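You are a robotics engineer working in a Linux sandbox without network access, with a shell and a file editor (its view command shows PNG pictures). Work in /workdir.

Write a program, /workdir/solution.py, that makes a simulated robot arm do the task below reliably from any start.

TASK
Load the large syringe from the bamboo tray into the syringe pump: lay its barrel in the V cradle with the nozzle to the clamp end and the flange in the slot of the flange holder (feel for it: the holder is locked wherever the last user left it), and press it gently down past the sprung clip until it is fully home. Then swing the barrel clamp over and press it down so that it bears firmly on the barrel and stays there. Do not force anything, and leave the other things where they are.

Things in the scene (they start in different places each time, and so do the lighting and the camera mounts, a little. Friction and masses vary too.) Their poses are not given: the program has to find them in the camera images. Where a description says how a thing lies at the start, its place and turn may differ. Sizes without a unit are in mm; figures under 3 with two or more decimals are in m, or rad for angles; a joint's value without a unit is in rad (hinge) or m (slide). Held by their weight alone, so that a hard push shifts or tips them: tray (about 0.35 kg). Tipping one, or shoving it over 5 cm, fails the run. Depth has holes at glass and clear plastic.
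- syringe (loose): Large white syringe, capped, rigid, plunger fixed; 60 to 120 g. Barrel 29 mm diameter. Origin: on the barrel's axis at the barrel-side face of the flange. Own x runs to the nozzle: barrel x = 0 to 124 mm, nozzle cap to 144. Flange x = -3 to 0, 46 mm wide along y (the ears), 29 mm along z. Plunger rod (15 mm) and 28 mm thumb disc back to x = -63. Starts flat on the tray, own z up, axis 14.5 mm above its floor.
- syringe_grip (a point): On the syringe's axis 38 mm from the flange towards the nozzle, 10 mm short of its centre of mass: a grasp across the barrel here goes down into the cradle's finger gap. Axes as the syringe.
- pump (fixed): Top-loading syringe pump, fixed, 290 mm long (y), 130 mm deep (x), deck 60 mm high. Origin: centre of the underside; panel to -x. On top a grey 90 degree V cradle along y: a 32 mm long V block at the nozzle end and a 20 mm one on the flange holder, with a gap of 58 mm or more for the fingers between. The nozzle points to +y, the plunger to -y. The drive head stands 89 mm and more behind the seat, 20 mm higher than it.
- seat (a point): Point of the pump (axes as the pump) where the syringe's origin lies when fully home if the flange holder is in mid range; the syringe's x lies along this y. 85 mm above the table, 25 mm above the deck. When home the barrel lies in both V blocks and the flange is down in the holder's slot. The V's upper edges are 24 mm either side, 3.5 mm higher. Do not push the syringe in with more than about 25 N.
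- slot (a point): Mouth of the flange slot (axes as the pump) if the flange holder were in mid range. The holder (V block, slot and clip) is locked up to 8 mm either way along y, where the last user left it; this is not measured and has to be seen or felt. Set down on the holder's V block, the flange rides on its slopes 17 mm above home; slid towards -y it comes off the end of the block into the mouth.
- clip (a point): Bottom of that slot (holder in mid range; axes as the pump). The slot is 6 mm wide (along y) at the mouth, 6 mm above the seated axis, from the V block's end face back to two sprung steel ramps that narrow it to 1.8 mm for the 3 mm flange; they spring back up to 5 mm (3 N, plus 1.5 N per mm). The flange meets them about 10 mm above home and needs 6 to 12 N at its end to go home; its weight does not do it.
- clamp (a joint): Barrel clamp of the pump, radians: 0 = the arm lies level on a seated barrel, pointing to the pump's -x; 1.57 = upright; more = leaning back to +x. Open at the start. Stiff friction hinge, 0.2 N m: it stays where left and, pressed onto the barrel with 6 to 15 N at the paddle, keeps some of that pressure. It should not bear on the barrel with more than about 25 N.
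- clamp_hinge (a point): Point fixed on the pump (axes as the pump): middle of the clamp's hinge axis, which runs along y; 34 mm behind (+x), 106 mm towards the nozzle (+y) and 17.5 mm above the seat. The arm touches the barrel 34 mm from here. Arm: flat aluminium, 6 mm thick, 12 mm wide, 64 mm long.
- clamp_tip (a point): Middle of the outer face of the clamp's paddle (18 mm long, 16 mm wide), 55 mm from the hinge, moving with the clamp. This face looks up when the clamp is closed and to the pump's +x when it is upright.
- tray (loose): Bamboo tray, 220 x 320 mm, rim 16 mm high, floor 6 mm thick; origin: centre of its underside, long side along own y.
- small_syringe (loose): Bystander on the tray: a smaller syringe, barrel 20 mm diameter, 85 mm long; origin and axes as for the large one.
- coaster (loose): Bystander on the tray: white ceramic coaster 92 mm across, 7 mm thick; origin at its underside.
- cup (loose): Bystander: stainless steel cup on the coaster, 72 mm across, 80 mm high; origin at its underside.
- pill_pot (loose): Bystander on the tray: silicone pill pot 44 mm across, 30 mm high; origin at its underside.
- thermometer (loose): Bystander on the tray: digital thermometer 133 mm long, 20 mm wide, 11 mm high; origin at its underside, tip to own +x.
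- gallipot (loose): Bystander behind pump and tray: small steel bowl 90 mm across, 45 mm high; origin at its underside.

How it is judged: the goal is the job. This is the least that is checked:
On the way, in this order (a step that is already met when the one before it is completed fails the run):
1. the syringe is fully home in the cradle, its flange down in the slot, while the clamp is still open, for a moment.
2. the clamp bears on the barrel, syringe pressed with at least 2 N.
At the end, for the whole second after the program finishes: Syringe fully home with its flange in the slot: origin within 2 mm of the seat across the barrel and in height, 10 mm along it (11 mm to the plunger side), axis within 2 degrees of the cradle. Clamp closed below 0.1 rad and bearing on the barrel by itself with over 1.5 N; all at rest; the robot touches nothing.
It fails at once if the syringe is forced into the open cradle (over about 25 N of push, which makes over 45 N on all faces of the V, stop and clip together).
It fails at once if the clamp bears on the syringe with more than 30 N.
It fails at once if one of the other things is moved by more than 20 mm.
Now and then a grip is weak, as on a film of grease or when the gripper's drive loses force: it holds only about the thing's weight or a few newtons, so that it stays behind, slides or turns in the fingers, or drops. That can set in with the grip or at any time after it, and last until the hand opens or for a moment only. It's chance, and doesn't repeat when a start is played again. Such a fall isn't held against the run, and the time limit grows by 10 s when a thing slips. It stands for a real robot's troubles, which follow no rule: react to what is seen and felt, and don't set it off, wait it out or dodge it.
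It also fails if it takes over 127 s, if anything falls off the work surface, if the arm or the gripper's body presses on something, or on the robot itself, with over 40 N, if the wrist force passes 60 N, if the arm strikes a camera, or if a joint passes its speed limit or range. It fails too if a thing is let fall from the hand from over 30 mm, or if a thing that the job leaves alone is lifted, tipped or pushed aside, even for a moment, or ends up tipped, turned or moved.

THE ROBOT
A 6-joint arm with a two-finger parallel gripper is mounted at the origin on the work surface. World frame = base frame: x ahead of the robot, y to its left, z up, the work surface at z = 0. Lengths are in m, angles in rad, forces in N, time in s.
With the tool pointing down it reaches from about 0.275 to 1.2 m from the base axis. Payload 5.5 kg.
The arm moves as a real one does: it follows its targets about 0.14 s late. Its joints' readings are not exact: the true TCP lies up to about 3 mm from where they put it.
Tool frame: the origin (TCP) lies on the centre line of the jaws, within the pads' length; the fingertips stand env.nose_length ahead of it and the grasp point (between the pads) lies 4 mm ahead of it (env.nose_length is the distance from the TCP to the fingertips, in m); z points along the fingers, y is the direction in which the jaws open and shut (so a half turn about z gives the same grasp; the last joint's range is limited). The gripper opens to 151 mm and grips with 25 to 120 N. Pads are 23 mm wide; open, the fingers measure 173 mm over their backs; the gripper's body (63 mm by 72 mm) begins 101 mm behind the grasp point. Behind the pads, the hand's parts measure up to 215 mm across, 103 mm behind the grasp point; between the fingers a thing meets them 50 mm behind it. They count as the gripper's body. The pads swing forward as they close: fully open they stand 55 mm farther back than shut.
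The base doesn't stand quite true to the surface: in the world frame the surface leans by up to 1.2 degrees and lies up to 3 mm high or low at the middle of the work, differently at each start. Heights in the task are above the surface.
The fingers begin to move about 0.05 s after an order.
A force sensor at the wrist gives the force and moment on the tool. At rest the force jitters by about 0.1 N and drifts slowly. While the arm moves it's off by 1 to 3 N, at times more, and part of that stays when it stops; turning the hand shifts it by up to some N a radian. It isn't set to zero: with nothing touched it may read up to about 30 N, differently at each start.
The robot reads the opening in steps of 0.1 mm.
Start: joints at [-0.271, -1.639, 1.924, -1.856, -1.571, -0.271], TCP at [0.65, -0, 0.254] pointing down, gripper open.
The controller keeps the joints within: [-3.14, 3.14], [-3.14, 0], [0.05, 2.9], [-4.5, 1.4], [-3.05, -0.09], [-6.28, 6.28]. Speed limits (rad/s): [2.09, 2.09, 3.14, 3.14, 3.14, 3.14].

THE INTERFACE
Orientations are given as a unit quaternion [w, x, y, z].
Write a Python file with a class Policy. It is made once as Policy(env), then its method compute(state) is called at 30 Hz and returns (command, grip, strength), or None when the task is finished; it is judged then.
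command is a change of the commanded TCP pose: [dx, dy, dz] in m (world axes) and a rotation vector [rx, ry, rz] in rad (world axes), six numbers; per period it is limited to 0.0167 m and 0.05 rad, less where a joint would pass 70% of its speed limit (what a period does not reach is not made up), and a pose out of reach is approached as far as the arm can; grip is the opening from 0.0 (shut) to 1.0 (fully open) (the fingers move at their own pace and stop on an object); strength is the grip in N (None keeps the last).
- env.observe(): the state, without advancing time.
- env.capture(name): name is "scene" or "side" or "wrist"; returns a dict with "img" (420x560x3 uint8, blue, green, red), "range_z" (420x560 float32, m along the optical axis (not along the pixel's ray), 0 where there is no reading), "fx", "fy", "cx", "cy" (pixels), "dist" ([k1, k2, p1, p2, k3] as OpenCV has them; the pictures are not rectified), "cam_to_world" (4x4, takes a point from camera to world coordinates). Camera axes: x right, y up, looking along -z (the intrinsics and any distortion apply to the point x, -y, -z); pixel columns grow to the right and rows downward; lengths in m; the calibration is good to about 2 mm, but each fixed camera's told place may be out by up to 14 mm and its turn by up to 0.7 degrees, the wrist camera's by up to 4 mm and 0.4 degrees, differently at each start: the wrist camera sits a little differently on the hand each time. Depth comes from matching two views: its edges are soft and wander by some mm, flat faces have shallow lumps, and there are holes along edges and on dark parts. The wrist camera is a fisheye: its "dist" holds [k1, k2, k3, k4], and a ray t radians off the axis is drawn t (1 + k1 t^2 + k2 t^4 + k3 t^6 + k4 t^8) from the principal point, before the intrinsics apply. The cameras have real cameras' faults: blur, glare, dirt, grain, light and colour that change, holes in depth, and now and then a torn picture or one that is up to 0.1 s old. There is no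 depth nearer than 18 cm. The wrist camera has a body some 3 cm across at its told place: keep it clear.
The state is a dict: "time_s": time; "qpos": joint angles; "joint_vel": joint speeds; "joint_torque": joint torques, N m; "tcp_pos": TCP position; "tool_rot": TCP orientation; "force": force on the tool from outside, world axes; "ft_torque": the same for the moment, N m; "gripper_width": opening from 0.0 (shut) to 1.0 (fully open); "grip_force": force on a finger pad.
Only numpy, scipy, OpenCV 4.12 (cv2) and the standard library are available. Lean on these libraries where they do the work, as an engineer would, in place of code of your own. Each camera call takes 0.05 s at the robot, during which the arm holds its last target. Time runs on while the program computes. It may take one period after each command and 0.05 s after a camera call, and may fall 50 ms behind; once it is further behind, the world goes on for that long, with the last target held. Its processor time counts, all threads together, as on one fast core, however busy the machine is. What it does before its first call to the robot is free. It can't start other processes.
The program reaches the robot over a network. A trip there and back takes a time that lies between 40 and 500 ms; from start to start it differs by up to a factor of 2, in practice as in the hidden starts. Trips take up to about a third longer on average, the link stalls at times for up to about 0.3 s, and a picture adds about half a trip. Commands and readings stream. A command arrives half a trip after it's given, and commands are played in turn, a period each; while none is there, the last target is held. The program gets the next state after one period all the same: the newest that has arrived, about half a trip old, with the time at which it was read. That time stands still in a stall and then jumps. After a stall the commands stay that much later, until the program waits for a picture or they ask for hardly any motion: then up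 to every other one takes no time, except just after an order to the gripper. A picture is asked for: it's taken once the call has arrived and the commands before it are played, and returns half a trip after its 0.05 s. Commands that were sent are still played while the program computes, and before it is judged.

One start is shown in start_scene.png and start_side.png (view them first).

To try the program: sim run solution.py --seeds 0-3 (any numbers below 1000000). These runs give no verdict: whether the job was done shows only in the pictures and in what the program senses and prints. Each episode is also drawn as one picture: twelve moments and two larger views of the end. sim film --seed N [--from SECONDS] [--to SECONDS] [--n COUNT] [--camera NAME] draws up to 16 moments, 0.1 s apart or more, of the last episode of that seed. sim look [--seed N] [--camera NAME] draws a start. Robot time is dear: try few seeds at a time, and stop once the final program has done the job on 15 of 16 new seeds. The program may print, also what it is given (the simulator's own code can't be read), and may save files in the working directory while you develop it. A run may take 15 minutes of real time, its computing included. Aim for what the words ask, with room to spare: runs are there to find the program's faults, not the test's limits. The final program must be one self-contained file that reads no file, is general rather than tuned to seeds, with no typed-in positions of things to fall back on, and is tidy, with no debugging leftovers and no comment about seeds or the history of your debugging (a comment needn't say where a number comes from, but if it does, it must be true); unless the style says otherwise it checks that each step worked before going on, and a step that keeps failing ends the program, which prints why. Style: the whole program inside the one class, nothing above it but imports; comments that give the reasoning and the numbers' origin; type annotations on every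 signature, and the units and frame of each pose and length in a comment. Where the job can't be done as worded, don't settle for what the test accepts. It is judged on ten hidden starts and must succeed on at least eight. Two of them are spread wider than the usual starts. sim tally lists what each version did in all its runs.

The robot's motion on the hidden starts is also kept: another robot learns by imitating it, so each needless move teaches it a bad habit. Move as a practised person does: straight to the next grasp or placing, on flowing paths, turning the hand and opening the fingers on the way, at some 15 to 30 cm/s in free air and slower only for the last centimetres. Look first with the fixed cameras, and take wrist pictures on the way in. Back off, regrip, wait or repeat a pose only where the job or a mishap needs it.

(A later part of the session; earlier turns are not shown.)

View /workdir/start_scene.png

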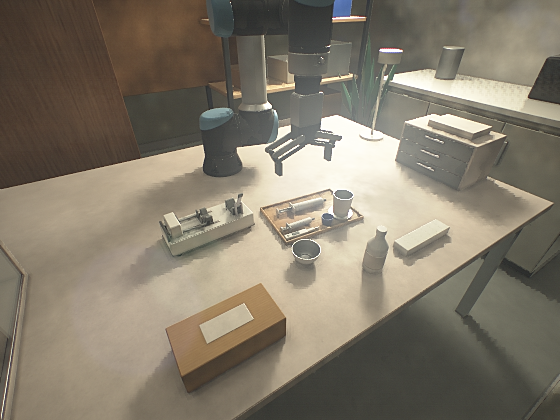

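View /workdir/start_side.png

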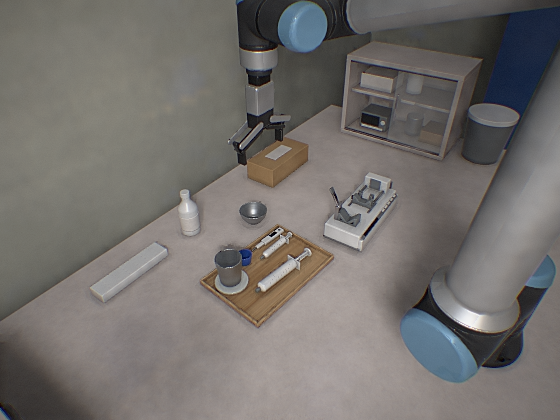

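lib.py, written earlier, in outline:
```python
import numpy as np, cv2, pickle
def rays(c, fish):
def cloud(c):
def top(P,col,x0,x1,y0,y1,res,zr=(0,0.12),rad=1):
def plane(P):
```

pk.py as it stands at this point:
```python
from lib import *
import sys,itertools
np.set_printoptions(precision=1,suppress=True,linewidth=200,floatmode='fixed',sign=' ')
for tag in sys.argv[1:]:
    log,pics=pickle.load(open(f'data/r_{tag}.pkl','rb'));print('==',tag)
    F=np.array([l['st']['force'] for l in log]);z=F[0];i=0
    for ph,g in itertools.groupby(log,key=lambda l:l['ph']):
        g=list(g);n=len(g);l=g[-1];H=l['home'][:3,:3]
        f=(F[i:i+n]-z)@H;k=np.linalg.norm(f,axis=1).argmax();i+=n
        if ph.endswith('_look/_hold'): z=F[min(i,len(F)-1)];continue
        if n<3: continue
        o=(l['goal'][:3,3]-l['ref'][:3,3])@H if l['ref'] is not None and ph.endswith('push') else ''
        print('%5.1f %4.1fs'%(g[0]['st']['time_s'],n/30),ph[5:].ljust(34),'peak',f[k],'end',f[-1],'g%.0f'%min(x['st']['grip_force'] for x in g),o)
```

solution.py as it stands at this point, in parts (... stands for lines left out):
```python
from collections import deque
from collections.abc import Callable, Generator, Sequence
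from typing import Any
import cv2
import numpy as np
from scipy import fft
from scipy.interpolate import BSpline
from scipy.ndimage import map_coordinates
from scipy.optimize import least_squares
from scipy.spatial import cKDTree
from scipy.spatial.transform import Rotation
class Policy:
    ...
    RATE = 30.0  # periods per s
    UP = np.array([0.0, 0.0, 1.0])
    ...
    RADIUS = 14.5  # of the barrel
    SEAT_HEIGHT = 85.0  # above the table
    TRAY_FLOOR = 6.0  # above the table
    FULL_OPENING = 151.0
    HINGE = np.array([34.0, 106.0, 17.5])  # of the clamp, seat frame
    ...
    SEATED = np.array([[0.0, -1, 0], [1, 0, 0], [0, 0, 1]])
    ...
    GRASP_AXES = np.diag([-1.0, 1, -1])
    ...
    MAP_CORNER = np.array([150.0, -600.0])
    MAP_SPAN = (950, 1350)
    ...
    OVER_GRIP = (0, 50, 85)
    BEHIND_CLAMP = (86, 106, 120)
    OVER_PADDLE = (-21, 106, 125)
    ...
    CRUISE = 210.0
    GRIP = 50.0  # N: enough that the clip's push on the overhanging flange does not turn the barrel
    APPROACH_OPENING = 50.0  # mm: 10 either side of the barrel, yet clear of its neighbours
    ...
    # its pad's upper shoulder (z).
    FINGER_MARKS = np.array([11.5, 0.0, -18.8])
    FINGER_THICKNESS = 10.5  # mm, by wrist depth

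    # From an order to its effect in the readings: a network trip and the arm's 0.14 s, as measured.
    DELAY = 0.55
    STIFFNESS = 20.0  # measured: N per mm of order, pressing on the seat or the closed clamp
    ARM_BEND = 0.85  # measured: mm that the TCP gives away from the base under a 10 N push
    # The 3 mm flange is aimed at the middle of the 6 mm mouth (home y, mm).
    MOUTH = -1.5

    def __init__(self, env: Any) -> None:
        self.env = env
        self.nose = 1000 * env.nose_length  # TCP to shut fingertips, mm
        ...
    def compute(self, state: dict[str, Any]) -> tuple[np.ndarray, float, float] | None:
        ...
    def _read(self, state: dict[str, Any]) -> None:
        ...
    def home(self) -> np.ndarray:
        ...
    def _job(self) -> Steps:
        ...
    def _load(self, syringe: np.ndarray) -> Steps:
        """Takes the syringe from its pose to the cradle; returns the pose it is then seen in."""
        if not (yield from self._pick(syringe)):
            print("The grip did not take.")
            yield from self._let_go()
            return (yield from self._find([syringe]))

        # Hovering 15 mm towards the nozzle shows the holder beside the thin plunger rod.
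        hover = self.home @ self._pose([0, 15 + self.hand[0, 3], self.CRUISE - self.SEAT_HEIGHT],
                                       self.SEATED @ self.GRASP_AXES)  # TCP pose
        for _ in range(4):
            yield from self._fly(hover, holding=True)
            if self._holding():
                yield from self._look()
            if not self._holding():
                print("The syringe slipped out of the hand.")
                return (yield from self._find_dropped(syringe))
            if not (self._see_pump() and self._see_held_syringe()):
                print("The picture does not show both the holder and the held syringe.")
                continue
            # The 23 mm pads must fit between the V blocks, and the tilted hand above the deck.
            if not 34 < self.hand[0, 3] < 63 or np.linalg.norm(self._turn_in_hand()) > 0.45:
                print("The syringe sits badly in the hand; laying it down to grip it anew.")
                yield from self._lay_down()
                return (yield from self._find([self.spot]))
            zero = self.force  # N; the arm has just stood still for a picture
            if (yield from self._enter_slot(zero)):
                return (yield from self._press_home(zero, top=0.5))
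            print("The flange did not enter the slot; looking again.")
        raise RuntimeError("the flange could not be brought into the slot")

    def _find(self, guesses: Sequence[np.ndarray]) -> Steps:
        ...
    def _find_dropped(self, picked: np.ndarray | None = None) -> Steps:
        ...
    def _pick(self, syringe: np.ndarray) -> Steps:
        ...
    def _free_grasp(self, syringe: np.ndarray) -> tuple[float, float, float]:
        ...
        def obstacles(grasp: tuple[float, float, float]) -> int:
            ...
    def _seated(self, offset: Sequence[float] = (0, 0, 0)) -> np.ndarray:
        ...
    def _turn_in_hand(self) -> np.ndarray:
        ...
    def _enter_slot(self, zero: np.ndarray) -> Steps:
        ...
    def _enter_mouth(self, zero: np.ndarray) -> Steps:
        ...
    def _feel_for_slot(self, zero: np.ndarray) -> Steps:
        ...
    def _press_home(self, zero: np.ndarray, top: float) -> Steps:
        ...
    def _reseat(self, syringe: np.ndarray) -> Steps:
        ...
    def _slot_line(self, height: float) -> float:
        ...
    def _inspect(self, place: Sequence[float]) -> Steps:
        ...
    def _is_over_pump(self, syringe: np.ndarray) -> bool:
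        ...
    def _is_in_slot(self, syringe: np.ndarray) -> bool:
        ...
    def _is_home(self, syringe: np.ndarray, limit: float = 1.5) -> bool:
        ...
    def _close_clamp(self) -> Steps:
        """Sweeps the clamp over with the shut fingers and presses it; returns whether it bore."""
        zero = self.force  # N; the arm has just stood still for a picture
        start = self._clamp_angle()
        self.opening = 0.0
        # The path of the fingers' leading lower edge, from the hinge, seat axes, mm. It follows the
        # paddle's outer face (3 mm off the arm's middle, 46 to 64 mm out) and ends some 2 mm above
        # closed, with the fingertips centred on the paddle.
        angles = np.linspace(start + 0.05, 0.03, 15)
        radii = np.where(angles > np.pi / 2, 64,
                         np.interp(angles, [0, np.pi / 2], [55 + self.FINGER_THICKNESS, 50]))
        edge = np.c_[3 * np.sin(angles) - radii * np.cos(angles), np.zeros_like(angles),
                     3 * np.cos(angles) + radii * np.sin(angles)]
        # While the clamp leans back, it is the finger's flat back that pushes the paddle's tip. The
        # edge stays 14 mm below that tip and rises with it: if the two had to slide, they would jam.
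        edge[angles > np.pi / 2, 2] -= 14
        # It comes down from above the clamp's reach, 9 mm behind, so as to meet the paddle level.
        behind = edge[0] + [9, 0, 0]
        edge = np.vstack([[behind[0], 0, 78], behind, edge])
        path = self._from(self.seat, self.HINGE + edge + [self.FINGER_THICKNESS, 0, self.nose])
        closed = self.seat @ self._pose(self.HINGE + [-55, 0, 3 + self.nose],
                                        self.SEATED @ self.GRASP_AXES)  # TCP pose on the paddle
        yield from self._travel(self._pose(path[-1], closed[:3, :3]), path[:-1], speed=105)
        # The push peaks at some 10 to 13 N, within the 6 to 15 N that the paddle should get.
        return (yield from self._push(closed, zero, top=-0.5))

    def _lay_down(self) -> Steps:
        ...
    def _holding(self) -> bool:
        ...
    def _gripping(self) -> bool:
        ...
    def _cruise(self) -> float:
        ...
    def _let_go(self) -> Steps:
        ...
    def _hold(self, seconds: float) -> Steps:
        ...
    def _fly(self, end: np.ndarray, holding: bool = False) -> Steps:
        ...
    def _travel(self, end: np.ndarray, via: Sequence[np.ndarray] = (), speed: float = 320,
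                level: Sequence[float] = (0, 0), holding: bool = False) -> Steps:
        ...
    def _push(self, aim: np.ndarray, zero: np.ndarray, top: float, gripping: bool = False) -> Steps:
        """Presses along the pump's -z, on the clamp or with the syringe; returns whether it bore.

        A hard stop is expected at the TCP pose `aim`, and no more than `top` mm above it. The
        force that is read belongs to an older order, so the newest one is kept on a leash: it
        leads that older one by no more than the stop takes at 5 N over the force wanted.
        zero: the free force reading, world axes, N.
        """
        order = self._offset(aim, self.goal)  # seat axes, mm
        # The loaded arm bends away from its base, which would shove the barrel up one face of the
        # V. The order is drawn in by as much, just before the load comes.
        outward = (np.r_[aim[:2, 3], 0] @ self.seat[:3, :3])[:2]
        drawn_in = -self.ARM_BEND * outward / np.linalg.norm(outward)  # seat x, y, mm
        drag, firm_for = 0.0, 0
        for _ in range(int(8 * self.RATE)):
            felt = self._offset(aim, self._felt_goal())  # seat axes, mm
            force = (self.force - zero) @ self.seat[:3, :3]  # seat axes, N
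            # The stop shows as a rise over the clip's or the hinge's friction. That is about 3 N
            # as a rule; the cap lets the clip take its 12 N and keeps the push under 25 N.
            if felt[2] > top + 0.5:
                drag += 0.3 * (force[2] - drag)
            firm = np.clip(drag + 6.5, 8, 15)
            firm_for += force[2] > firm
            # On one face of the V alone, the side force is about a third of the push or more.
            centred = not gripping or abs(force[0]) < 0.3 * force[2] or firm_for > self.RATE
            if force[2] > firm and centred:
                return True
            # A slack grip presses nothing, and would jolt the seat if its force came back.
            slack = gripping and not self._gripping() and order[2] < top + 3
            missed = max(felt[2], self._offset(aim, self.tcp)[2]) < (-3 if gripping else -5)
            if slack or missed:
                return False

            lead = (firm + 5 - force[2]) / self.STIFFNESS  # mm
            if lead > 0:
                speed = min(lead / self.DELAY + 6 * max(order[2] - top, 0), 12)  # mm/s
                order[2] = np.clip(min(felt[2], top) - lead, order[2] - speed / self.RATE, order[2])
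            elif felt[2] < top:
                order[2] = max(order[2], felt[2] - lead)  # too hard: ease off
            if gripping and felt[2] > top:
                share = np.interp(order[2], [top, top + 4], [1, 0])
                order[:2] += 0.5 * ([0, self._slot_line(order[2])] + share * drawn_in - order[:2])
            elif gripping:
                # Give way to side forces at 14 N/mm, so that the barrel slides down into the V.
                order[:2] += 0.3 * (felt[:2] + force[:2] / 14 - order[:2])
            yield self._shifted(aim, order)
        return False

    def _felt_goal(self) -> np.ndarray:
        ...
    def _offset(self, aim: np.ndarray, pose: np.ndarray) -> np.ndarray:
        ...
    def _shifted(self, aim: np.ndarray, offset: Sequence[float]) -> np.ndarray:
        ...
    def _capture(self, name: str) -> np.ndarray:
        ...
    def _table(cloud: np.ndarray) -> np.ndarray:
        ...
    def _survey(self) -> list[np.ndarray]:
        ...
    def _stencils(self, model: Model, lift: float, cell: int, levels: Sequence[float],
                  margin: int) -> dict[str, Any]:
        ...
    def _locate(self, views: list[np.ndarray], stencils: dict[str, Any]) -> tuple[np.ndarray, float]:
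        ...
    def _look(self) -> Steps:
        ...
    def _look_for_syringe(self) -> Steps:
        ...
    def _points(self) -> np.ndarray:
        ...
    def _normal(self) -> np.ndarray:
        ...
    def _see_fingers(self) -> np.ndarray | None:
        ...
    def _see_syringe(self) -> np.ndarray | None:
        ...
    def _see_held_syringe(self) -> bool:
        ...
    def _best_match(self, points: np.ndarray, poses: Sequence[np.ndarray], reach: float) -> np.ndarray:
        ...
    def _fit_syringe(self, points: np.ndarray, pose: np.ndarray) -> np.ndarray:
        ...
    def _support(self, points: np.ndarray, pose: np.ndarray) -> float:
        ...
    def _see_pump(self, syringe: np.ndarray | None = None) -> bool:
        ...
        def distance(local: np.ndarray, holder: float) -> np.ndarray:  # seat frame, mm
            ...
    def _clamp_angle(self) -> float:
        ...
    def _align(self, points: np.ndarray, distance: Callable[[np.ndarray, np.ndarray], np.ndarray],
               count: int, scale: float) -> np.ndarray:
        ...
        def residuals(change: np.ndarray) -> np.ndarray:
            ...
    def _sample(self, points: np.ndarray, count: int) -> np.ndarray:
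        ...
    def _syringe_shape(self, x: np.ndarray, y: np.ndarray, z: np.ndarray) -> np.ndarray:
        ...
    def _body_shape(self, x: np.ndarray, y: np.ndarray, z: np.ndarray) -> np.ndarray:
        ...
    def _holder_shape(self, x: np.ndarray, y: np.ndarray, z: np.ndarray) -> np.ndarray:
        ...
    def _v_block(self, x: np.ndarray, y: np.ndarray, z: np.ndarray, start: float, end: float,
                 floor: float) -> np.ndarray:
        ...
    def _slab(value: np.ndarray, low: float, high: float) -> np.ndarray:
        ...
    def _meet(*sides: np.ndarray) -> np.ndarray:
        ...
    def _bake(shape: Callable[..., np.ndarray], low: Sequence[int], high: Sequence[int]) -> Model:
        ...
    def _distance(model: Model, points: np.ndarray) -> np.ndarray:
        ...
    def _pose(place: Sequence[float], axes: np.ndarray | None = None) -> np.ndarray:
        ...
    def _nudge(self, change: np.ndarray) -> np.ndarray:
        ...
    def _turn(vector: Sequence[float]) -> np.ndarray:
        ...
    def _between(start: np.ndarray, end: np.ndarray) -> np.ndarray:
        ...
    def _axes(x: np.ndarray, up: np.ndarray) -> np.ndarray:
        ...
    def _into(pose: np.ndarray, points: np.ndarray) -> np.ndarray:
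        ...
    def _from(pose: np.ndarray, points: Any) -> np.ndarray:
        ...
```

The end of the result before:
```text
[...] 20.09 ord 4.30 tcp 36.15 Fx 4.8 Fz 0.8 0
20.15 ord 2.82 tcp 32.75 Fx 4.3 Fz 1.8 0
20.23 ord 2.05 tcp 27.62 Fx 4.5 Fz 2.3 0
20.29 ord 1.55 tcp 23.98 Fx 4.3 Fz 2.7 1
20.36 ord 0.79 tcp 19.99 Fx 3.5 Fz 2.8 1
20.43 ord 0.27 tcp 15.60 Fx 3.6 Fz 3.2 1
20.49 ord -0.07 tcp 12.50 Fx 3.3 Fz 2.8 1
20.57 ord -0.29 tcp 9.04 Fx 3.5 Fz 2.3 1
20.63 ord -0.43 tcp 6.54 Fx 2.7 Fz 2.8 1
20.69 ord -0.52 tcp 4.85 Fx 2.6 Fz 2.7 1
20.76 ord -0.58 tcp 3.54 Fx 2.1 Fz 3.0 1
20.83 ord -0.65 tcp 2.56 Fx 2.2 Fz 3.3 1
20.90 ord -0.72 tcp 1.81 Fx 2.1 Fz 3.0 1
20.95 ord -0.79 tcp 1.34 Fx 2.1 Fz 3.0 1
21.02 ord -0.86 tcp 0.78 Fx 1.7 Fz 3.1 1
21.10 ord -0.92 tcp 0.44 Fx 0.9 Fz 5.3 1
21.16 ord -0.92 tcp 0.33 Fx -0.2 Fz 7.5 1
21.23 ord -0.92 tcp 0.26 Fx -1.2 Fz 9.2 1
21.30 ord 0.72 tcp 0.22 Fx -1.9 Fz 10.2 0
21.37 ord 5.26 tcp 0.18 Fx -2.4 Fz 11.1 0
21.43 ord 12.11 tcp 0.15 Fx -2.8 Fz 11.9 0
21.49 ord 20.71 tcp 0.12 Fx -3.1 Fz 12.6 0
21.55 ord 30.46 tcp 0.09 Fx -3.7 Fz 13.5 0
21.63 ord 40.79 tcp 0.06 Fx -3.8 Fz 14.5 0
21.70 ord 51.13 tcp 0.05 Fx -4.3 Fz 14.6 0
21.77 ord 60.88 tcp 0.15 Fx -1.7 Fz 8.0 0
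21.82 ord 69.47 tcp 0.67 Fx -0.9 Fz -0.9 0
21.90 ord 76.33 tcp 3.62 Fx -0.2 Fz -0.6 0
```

```bash
cd /workdir && python3 - <<'E'
from lib import *
import glob,os
for f in sorted(glob.glob('data/r_*.pkl'),key=os.path.getmtime):
    log,pics=pickle.load(open(f,'rb'))
    out=f[7:11]
    for key,zk in (('_press_home','_enter_slot'),('_close_clamp','_close_clamp')):
        P=[i for i,l in enumerate(log) if key in l['ph'] and '_push' in l['ph']]
        Z=[i for i,l in enumerate(log) if zk in l['ph']]
        if not P or not Z or 'ref' not in log[0] or log[P[0]]['ref'] is None: continue
        P=P[:next((k+1 for k in range(len(P)-1) if P[k+1]-P[k]>1),len(P))]
        z=log[Z[0]]['st']['force'];ref=log[P[0]]['ref'];H=log[P[0]]['home'][:3,:3]
        R=np.array([(((l['goal']-ref)[:3,3]@H)[2],((l['st']['tcp_pos']*1000-ref[:3,3])@H)[2],((l['st']['force']-z)@H)[2]) for l in log[P[0]-6:P[-1]+22]]);k=R[:,2].argmax()
        w=np.where(R[:k,2]<6)[0]
        out+='  | %s peak %.1f stop %.2f push %.1fs'%(key,R[k,2],R[w[-1],1] if len(w) else np.nan,len(P)/30)
    print(out)
E
```

```text
2325  | _close_clamp peak 10.9 stop -1.40 push 3.1s
8950  | _close_clamp peak 12.1 stop -1.90 push 3.7s
7645  | _close_clamp peak 12.6 stop -0.08 push 1.3s
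0013  | _close_clamp peak 9.9 stop -0.27 push 1.4s
5261  | _close_clamp peak 11.4 stop -1.13 push 2.1s
7462  | _press_home peak 4.5 stop 7.24 push 0.6s  | _close_clamp peak 10.7 stop -0.79 push 2.2s
1720  | _press_home peak 11.1 stop 0.13 push 3.2s  | _close_clamp peak 10.1 stop 0.26 push 1.2s
1207  | _press_home peak 11.0 stop -0.75 push 3.8s  | _close_clamp peak 11.0 stop -1.84 push 3.2s
2296  | _press_home peak 12.4 stop -0.33 push 3.5s  | _close_clamp peak 10.6 stop -1.11 push 2.5s
6751  | _press_home peak 9.6 stop -0.57 push 3.8s  | _close_clamp peak 11.2 stop -0.19 push 1.8s
9810  | _press_home peak 11.0 stop 0.00 push 3.3s  | _close_clamp peak 10.7 stop -0.96 push 2.5s
6269  | _press_home peak 11.5 stop -0.04 push 3.5s  | _close_clamp peak 11.4 stop -0.83 push 2.6s
6002  | _press_home peak 11.9 stop 0.33 push 3.9s  | _close_clamp peak 13.7 stop 0.53 push 1.0s
2671  | _press_home peak 11.2 stop -0.66 push 4.0s  | _close_clamp peak 11.6 stop -1.30 push 2.7s
5812  | _press_home peak 12.3 stop 0.37 push 3.2s  | _close_clamp peak 12.1 stop -0.49 push 1.9s
3680  | _press_home peak 14.1 stop 0.11 push 3.3s  | _close_clamp peak 11.6 stop -0.38 push 2.2s
9021  | _press_home peak 12.1 stop 0.35 push 2.6s  | _close_clamp peak 11.7 stop -0.46 push 2.3s
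1802  | _press_home peak 10.1 stop 0.50 push 2.3s  | _close_clamp peak 21.6 stop 1.10 push 0.7s
1585  | _press_home peak 12.6 stop 0.30 push 2.9s  | _close_clamp peak 14.6 stop 0.44 push 1.0s
```

```bash
cd /workdir && python3 - <<'E'
s=open('solution.py').read()
s=s.replace("self._press_home(zero, top=0.5))","self._press_home(zero, top=self.STOP_DOUBT))")
s=s.replace("self._push(closed, zero, top=-0.5))","self._push(closed, zero, top=self.STOP_DOUBT))")
a="    ARM_BEND = 0.85"
s=s.replace(a,"    STOP_DOUBT = 1.0  # measured: about how many mm higher than seen either of these may be met\n"+a)
s=s.replace("missed = max(felt[2], self._offset(aim, self.tcp)[2]) < (-3 if gripping else -5)","missed = max(felt[2], self._offset(aim, self.tcp)[2]) < (-3 if gripping else -5)")
s=s.replace("for _ in range(int(8 * self.RATE)):\n            felt = self._offset(aim","for _ in range(int(10 * self.RATE)):\n            felt = self._offset(aim")
open('solution.py','w').write(s)
E
grep -n "STOP_DOUBT\|10 \* self.RATE" solution.py; cat solution.py hook.py > dev.py; sim run dev.py --seeds 211 | grep -v drawn | tee o.txt; python3 pk.py $(grep TAG o.txt | awk '{print $2}')
```

```text
72:    STOP_DOUBT = 1.0  # measured: about how many mm higher than seen either of these may be met
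192:                return (yield from self._press_home(zero, top=self.STOP_DOUBT))
435:        return (yield from self._push(closed, zero, top=self.STOP_DOUBT))
548:        for _ in range(int(10 * self.RATE)):
seed 211: ran (23.16 s, 0.9 s of it while the program computed)
  peaks (forces smoothed over 0.04 s; joint_speed as a share of its limit): {'wrist_N': 11.17, 'joint_speed': 0.38}
  printed:
    TAG 1802
       at [426. 285.] yaw 0 score 3.36
       at [ 415.  -127.5] yaw 101 score 3.66
       hand [38.47 -0.07 12.62] [1.5  0.02 0.17] holder 5.2
       ends [  0.16   0.65   0.31  -0.36 105.65   0.38]
       clamp 1.94
       ends [ -0.45   0.66   0.47  -0.55 105.66   0.62]
       clamp 0.01
    Done: the syringe is home and the clamp is pressed on it.
1 run
== 1802
  0.0  1.5s _find/_fly/_travel                 peak [-2.9 -1.8 -2.5] end [-2.2 -1.8 -1.5] g0 
  2.6  0.9s _load/_pick/_travel                peak [ 1.1 -0.9 -0.5] end [ 0.6 -0.7 -0.7] g0 
  4.0  0.1s _load/_pick/_hold                  peak [ 1.2 -1.4 -1.2] end [ 1.2 -0.8 -0.8] g0 
  4.1  0.5s _load/_pick                        peak [-1.4  1.3 10.7] end [-1.4  1.3 10.7] g0 
  4.7  2.7s _load/_fly/_travel                 peak [-1.8  1.8 12.9] end [ 0.9 -0.0 -1.8] g42 
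  7.7  0.8s _load/_enter_slot/_travel          peak [ 1.1 -0.7 -0.9] end [ 1.1 -0.7 -0.9] g50 
  9.1  2.0s _load/_enter_slot/_enter_mouth     peak [ 0.1  2.9  2.0] end [ 0.1  2.9  2.0] g50 
 11.1  2.8s _load/_press_home/_push/_push      peak [-3.1  1.1  9.5] end [-2.3  0.4  8.5] g51 [-0.9 -0.5 -0.3]
 14.0  0.1s _load/_press_home/_let_go/_hold    peak [-2.1  0.6  8.5] end [-1.5  0.6  7.8] g52 
 14.1  1.2s _load/_press_home/_inspect         peak [-1.6  0.8  8.3] end [ 0.3 -0.9  1.0] g0 
 15.6  2.3s _close_clamp/_travel               peak [ 5.1 -2.4  4.7] end [ 3.2 -0.3  1.9] g0 
 18.5  1.5s _close_clamp/_push/_push           peak [-1.1 -1.7  9.0] end [-1.1 -1.7  9.0] g1 [ 0.4 -0.0  0.2]
 20.0  0.8s _inspect                           peak [-2.2 -2.3 10.8] end [-0.3 -0.5 -0.4] g0
```

```bash
cd /workdir && sim run solution.py --seeds 300-307 2>&1 | tee o300.txt
```

```text
seed 300: ran (27.48 s, 0.88 s of it while the program computed)
  peaks (forces smoothed over 0.04 s; joint_speed as a share of its limit): {'wrist_N': 11.2, 'joint_speed': 0.56}
  printed:
    Done: the syringe is home and the clamp is pressed on it.
seed 301: ran (24.08 s, 0.8 s of it while the program computed)
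  peaks (forces smoothed over 0.04 s; joint_speed as a share of its limit): {'wrist_N': 11.92, 'joint_speed': 0.54}
  printed:
    Done: the syringe is home and the clamp is pressed on it.
seed 302: ran (25.56 s, 0.9 s of it while the program computed)
  peaks (forces smoothed over 0.04 s; joint_speed as a share of its limit): {'wrist_N': 11.44, 'joint_speed': 0.5}
  printed:
    Done: the syringe is home and the clamp is pressed on it.
seed 303: ran (24.63 s, 0.84 s of it while the program computed)
  peaks (forces smoothed over 0.04 s; joint_speed as a share of its limit): {'wrist_N': 11.24, 'joint_speed': 0.44}
  printed:
    Done: the syringe is home and the clamp is pressed on it.
seed 304: ran (30.53 s, 0.89 s of it while the program computed)
  peaks (forces smoothed over 0.04 s; joint_speed as a share of its limit): {'wrist_N': 11.77, 'joint_speed': 0.32}
  printed:
    Done: the syringe is home and the clamp is pressed on it.
seed 305: ran (26.58 s, 0.92 s of it while the program computed)
  peaks (forces smoothed over 0.04 s; joint_speed as a share of its limit): {'wrist_N': 13.82, 'joint_speed': 0.46}
  printed:
    Done: the syringe is home and the clamp is pressed on it.
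seed 306: ran (28.92 s, 0.95 s of it while the program computed)
  peaks (forces smoothed over 0.04 s; joint_speed as a share of its limit): {'wrist_N': 12.69, 'joint_speed': 0.58}
  printed:
    Done: the syringe is home and the clamp is pressed on it.
seed 307: ran (27.41 s, 1.02 s of it while the program computed)
  peaks (forces smoothed over 0.04 s; joint_speed as a share of its limit): {'wrist_N': 12.93, 'joint_speed': 0.36}
  printed:
    Done: the syringe is home and the clamp is pressed on it.
seed 300 drawn, picture: /workdir/pics/film_69_300.png
seed 301 drawn, picture: /workdir/pics/film_69_301.png
seed 302 drawn, picture: /workdir/pics/film_69_302.png
seed 303 drawn, picture: /workdir/pics/film_69_303.png
seed 304 drawn, picture: /workdir/pics/film_69_304.png
seed 305 drawn, picture: /workdir/pics/film_69_305.png
seed 306 drawn, picture: /workdir/pics/film_69_306.png
seed 307 drawn, picture: /workdir/pics/film_69_307.png
8 run
```

```bash
cd /workdir && sim run solution.py --seeds 308-315 2>&1 | tee o308.txt; python3 -c "
import cv2,numpy as np,glob
f=[sorted(glob.glob(f'pics/film_*_{n}.png'))[-1] for n in range(300,316)]
I=[cv2.imread(x) for x in f]
a=[i[675:935,160:440] for i in I]
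cv2.imwrite('b.png',cv2.resize(np.vstack([np.hstack(a[k:k+4]) for k in range(0,16,4)]),None,fx=1.3,fy=1.3,interpolation=cv2.INTER_CUBIC))
a=[np.hstack([i[60:225,60:260],i[510:675,960:1160]]) for i in I]
cv2.imwrite('c.png',cv2.resize(np.vstack([np.hstack(a[k:k+4]) for k in range(0,16,4)]),None,fx=1.25,fy=1.25,interpolation=cv2.INTER_CUBIC))"
```

View /workdir/b.png

View /workdir/c.png

```text
seed 308: ran (26.49 s, 0.92 s of it while the program computed)
  peaks (forces smoothed over 0.04 s; joint_speed as a share of its limit): {'wrist_N': 11.29, 'joint_speed': 0.53}
  printed:
    Done: the syringe is home and the clamp is pressed on it.
seed 309: ran (27.32 s, 0.96 s of it while the program computed)
  peaks (forces smoothed over 0.04 s; joint_speed as a share of its limit): {'wrist_N': 11.79, 'joint_speed': 0.31}
  printed:
    Done: the syringe is home and the clamp is pressed on it.
seed 310: ran (26.15 s, 0.92 s of it while the program computed)
  peaks (forces smoothed over 0.04 s; joint_speed as a share of its limit): {'wrist_N': 11.0, 'joint_speed': 0.35}
  printed:
    Done: the syringe is home and the clamp is pressed on it.
seed 311: ran (30.02 s, 1.02 s of it while the program computed)
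  peaks (forces smoothed over 0.04 s; joint_speed as a share of its limit): {'wrist_N': 11.38, 'joint_speed': 0.34}
  printed:
    The syringe slipped out of the hand.
    Done: the syringe is home and the clamp is pressed on it.
seed 312: ran (29.75 s, 0.83 s of it while the program computed)
  peaks (forces smoothed over 0.04 s; joint_speed as a share of its limit): {'wrist_N': 15.11, 'joint_speed': 0.39}
  printed:
    Done: the syringe is home and the clamp is pressed on it.
seed 313: ran (26.77 s, 1.05 s of it while the program computed)
  peaks (forces smoothed over 0.04 s; joint_speed as a share of its limit): {'wrist_N': 11.05, 'joint_speed': 0.29}
  printed:
    Done: the syringe is home and the clamp is pressed on it.
seed 314: ran (25.94 s, 0.95 s of it while the program computed)
  peaks (forces smoothed over 0.04 s; joint_speed as a share of its limit): {'wrist_N': 10.68, 'joint_speed': 0.49}
  printed:
    Done: the syringe is home and the clamp is pressed on it.
seed 315: ran (29.59 s, 0.99 s of it while the program computed)
  peaks (forces smoothed over 0.04 s; joint_speed as a share of its limit): {'wrist_N': 12.97, 'joint_speed': 0.33}
  printed:
    Done: the syringe is home and the clamp is pressed on it.
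seed 308 drawn, picture: /workdir/pics/film_77_308.png
seed 309 drawn, picture: /workdir/pics/film_77_309.png
seed 310 drawn, picture: /workdir/pics/film_77_310.png
seed 311 drawn, picture: /workdir/pics/film_77_311.png
seed 312 drawn, picture: /workdir/pics/film_77_312.png
seed 313 drawn, picture: /workdir/pics/film_77_313.png
seed 314 drawn, picture: /workdir/pics/film_77_314.png
seed 315 drawn, picture: /workdir/pics/film_77_315.png
8 run
```

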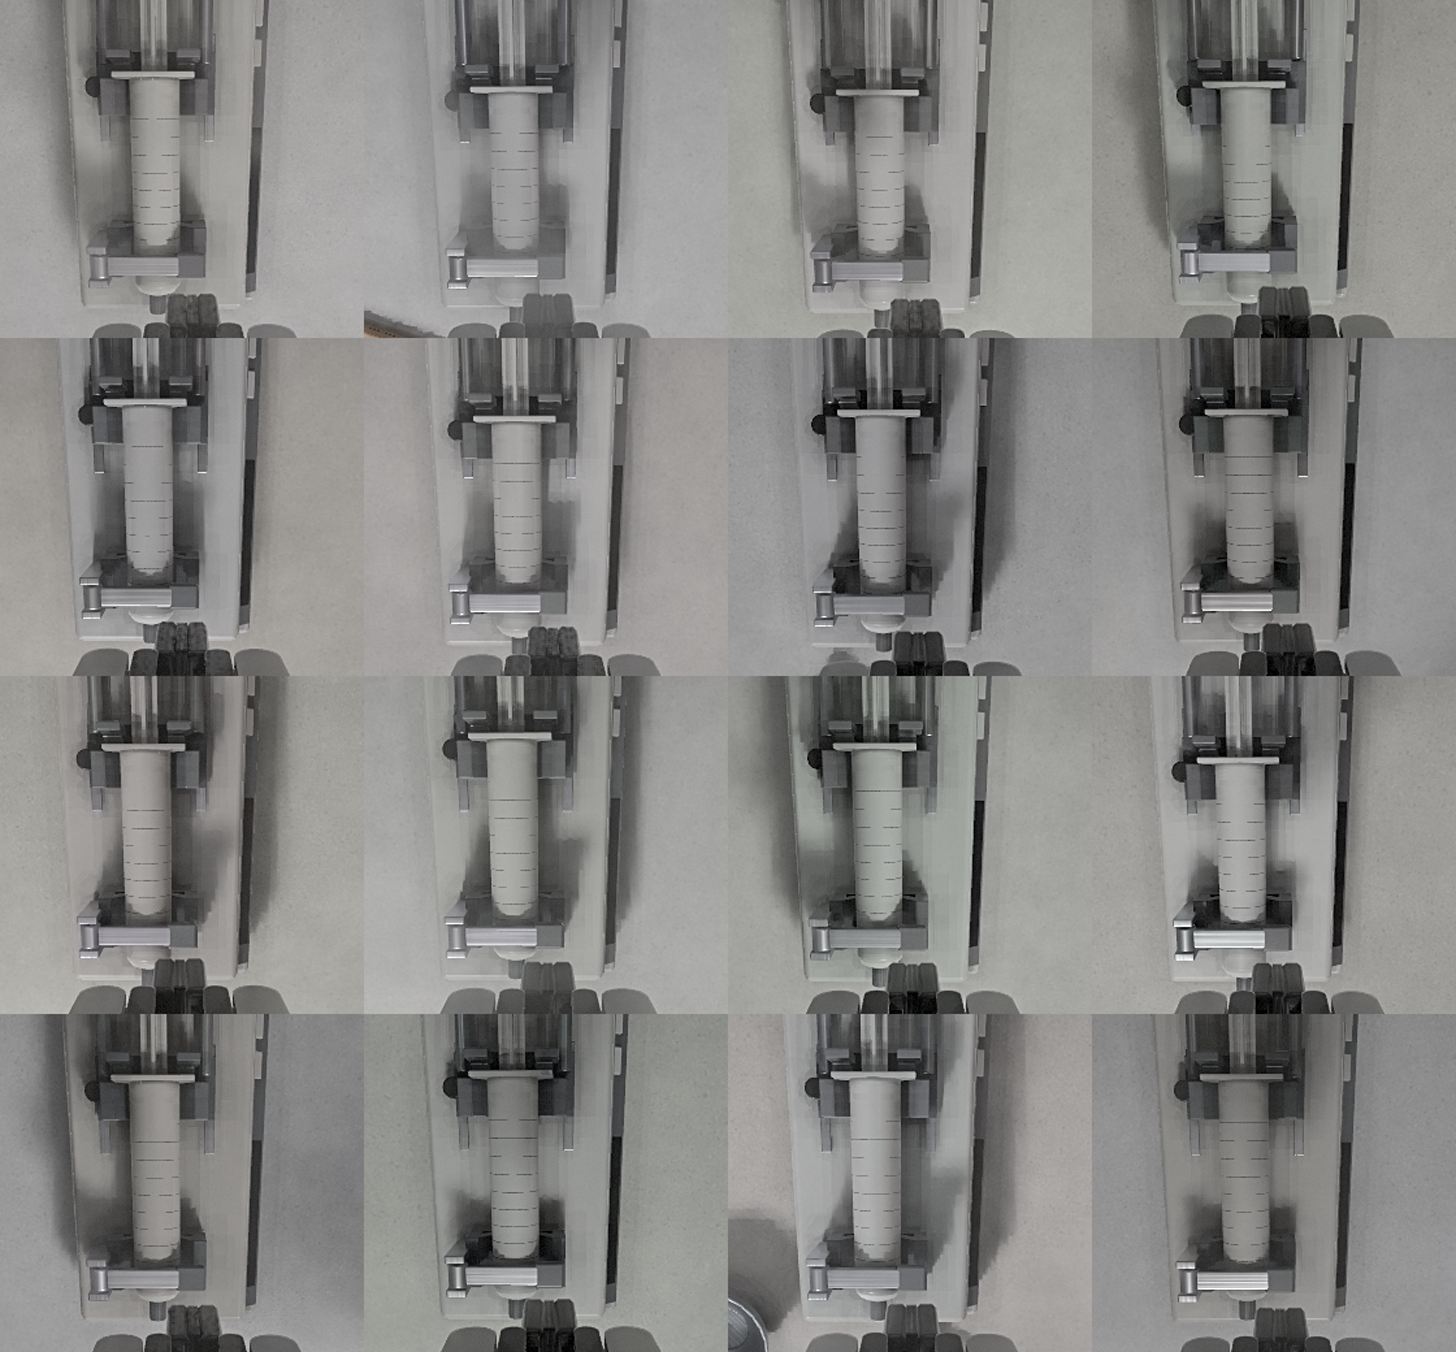

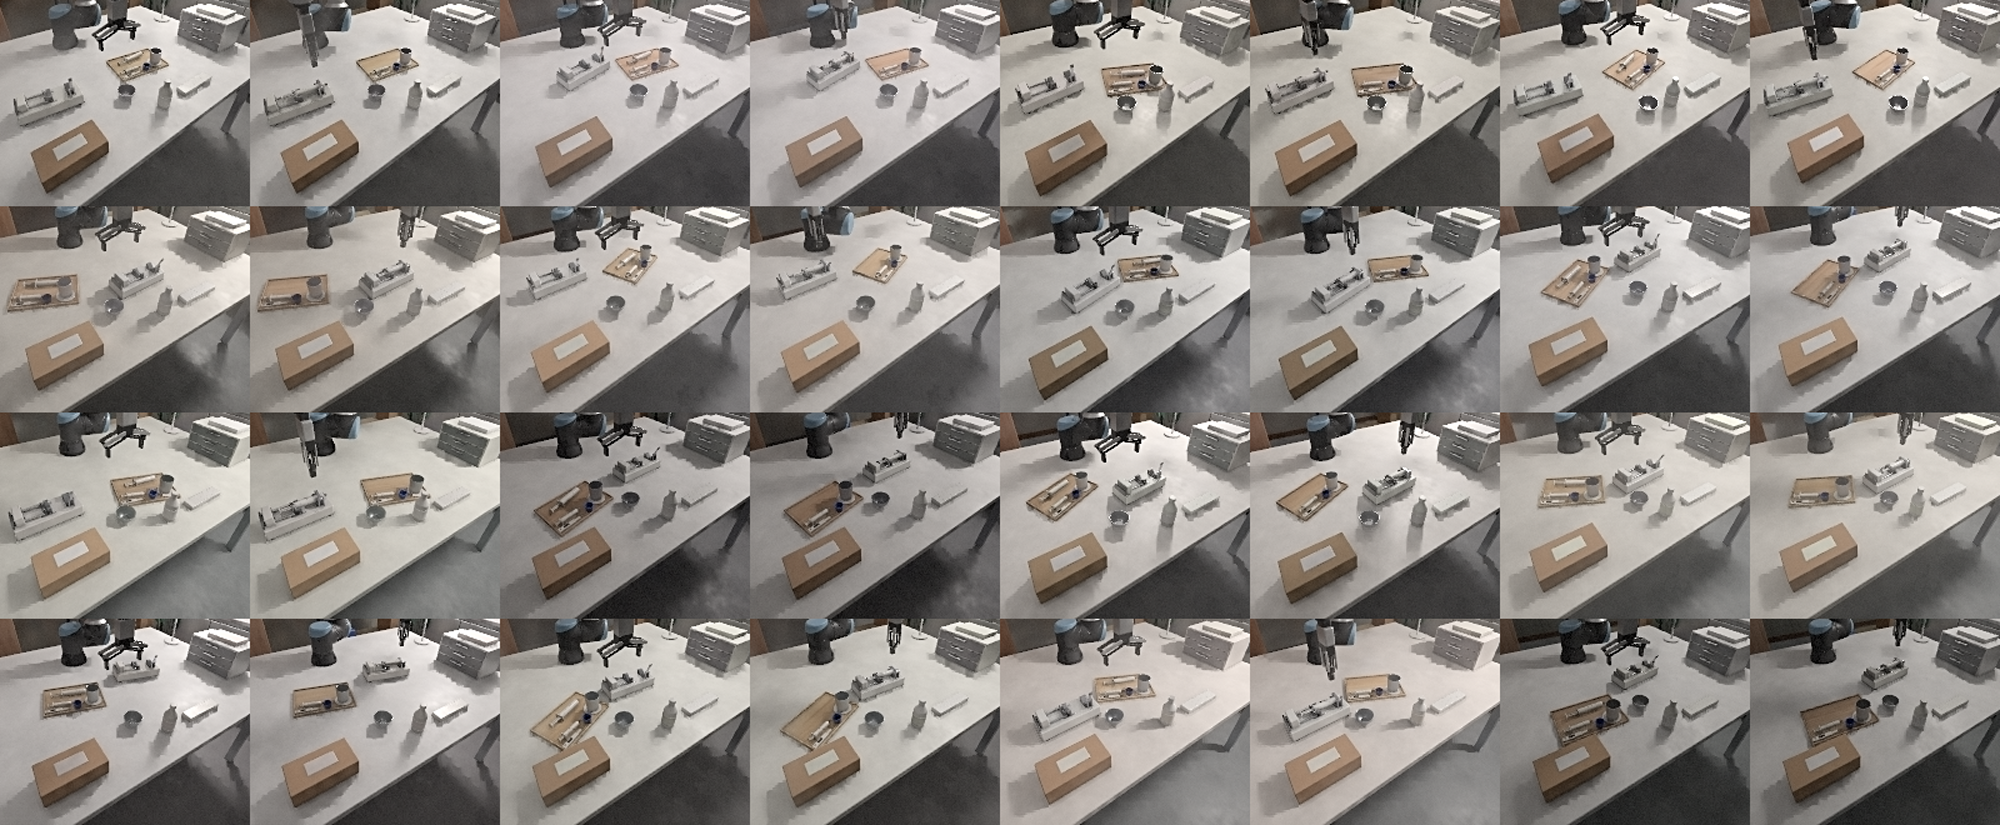

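```bash
cd /workdir && sim tally | tail -40; grep -n -i "seed\|debug\|open(" solution.py; sed -n 68,76p solution.py
```

```text
versions 1-9: 23 runs
version 10, dev.py: 4 runs, on seeds 0-3; peak wrist force 63 N, highest fall 133 mm, largest shift of a thing to be left alone 0 mm
version 11, dev.py: 1 runs, on seeds 1; peak wrist force 12 N, highest fall 83 mm, largest shift of a thing to be left alone 0 mm
version 12, dev.py: 1 runs, on seeds 6; peak wrist force 11 N, highest fall 0 mm, largest shift of a thing to be left alone 0 mm
version 13, dev.py: 1 runs, on seeds 6; peak wrist force 11 N, highest fall 7 mm, largest shift of a thing to be left alone 0 mm
version 14, dev.py: 8 runs, on seeds 100-107; peak wrist force 58 N, highest fall 0 mm, largest shift of a thing to be left alone 0 mm
version 15, dev.py: 3 runs, on seeds 0,101,106; peak wrist force 14 N, highest fall 0 mm, largest shift of a thing to be left alone 0 mm
version 16, solution.py: 8 runs, on seeds 200-207; peak wrist force 13 N, highest fall 28 mm, largest shift of a thing to be left alone 0 mm
version 17, dev.py: 1 runs, on seeds 200; peak wrist force 13 N, highest fall 0 mm, largest shift of a thing to be left alone 0 mm
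version 18, solution.py: 8 runs, on seeds 208-215; peak wrist force 22 N, highest fall 0 mm, largest shift of a thing to be left alone 0 mm
version 19, dev.py: 2 runs, on seeds 211,215; peak wrist force 22 N, highest fall 0 mm, largest shift of a thing to be left alone 0 mm
version 20, dev.py: 1 runs, on seeds 211; peak wrist force 11 N, highest fall 0 mm, largest shift of a thing to be left alone 0 mm
version 21, solution.py as it stands: 16 runs, on seeds 300-315; peak wrist force 15 N, highest fall 0 mm, largest shift of a thing to be left alone 0 mm

    # From an order to its effect in the readings: a network trip and the arm's 0.14 s, as measured.
    DELAY = 0.55
    STIFFNESS = 20.0  # measured: N per mm of order, pressing on the seat or the closed clamp
    STOP_DOUBT = 1.0  # measured: about how many mm higher than seen either of these may be met
    ARM_BEND = 0.85  # measured: mm that the TCP gives away from the base under a 10 N push
    # The 3 mm flange is aimed at the middle of the 6 mm mouth (home y, mm).
    MOUTH = -1.5
```

```bash
cd /workdir && sim film --seed 206 --from 4.6 --to 7.6 --n 16 --camera wrist; cp pics/$(ls -t pics | head -1) c.png
```

View /workdir/c.png

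```text
picture: /workdir/pics/part_8_206.png
```

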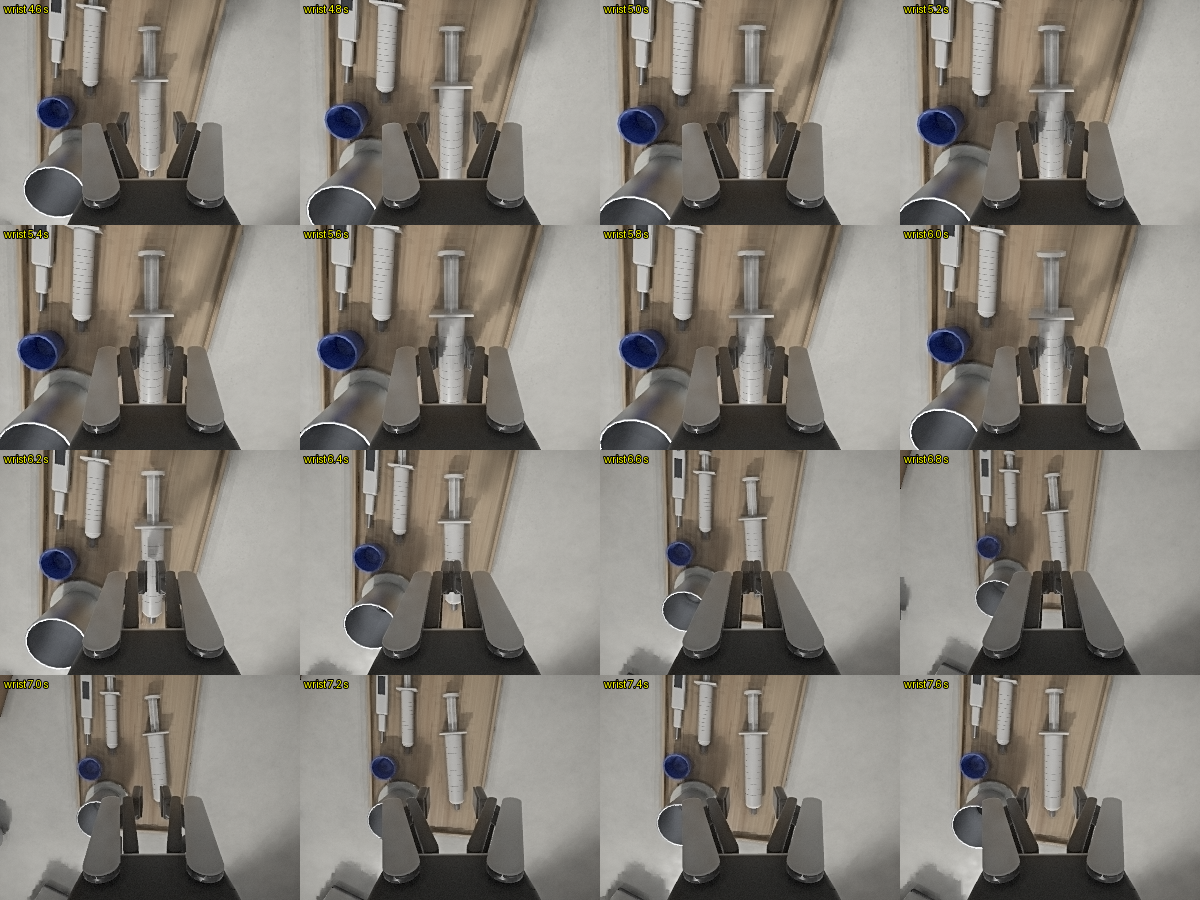

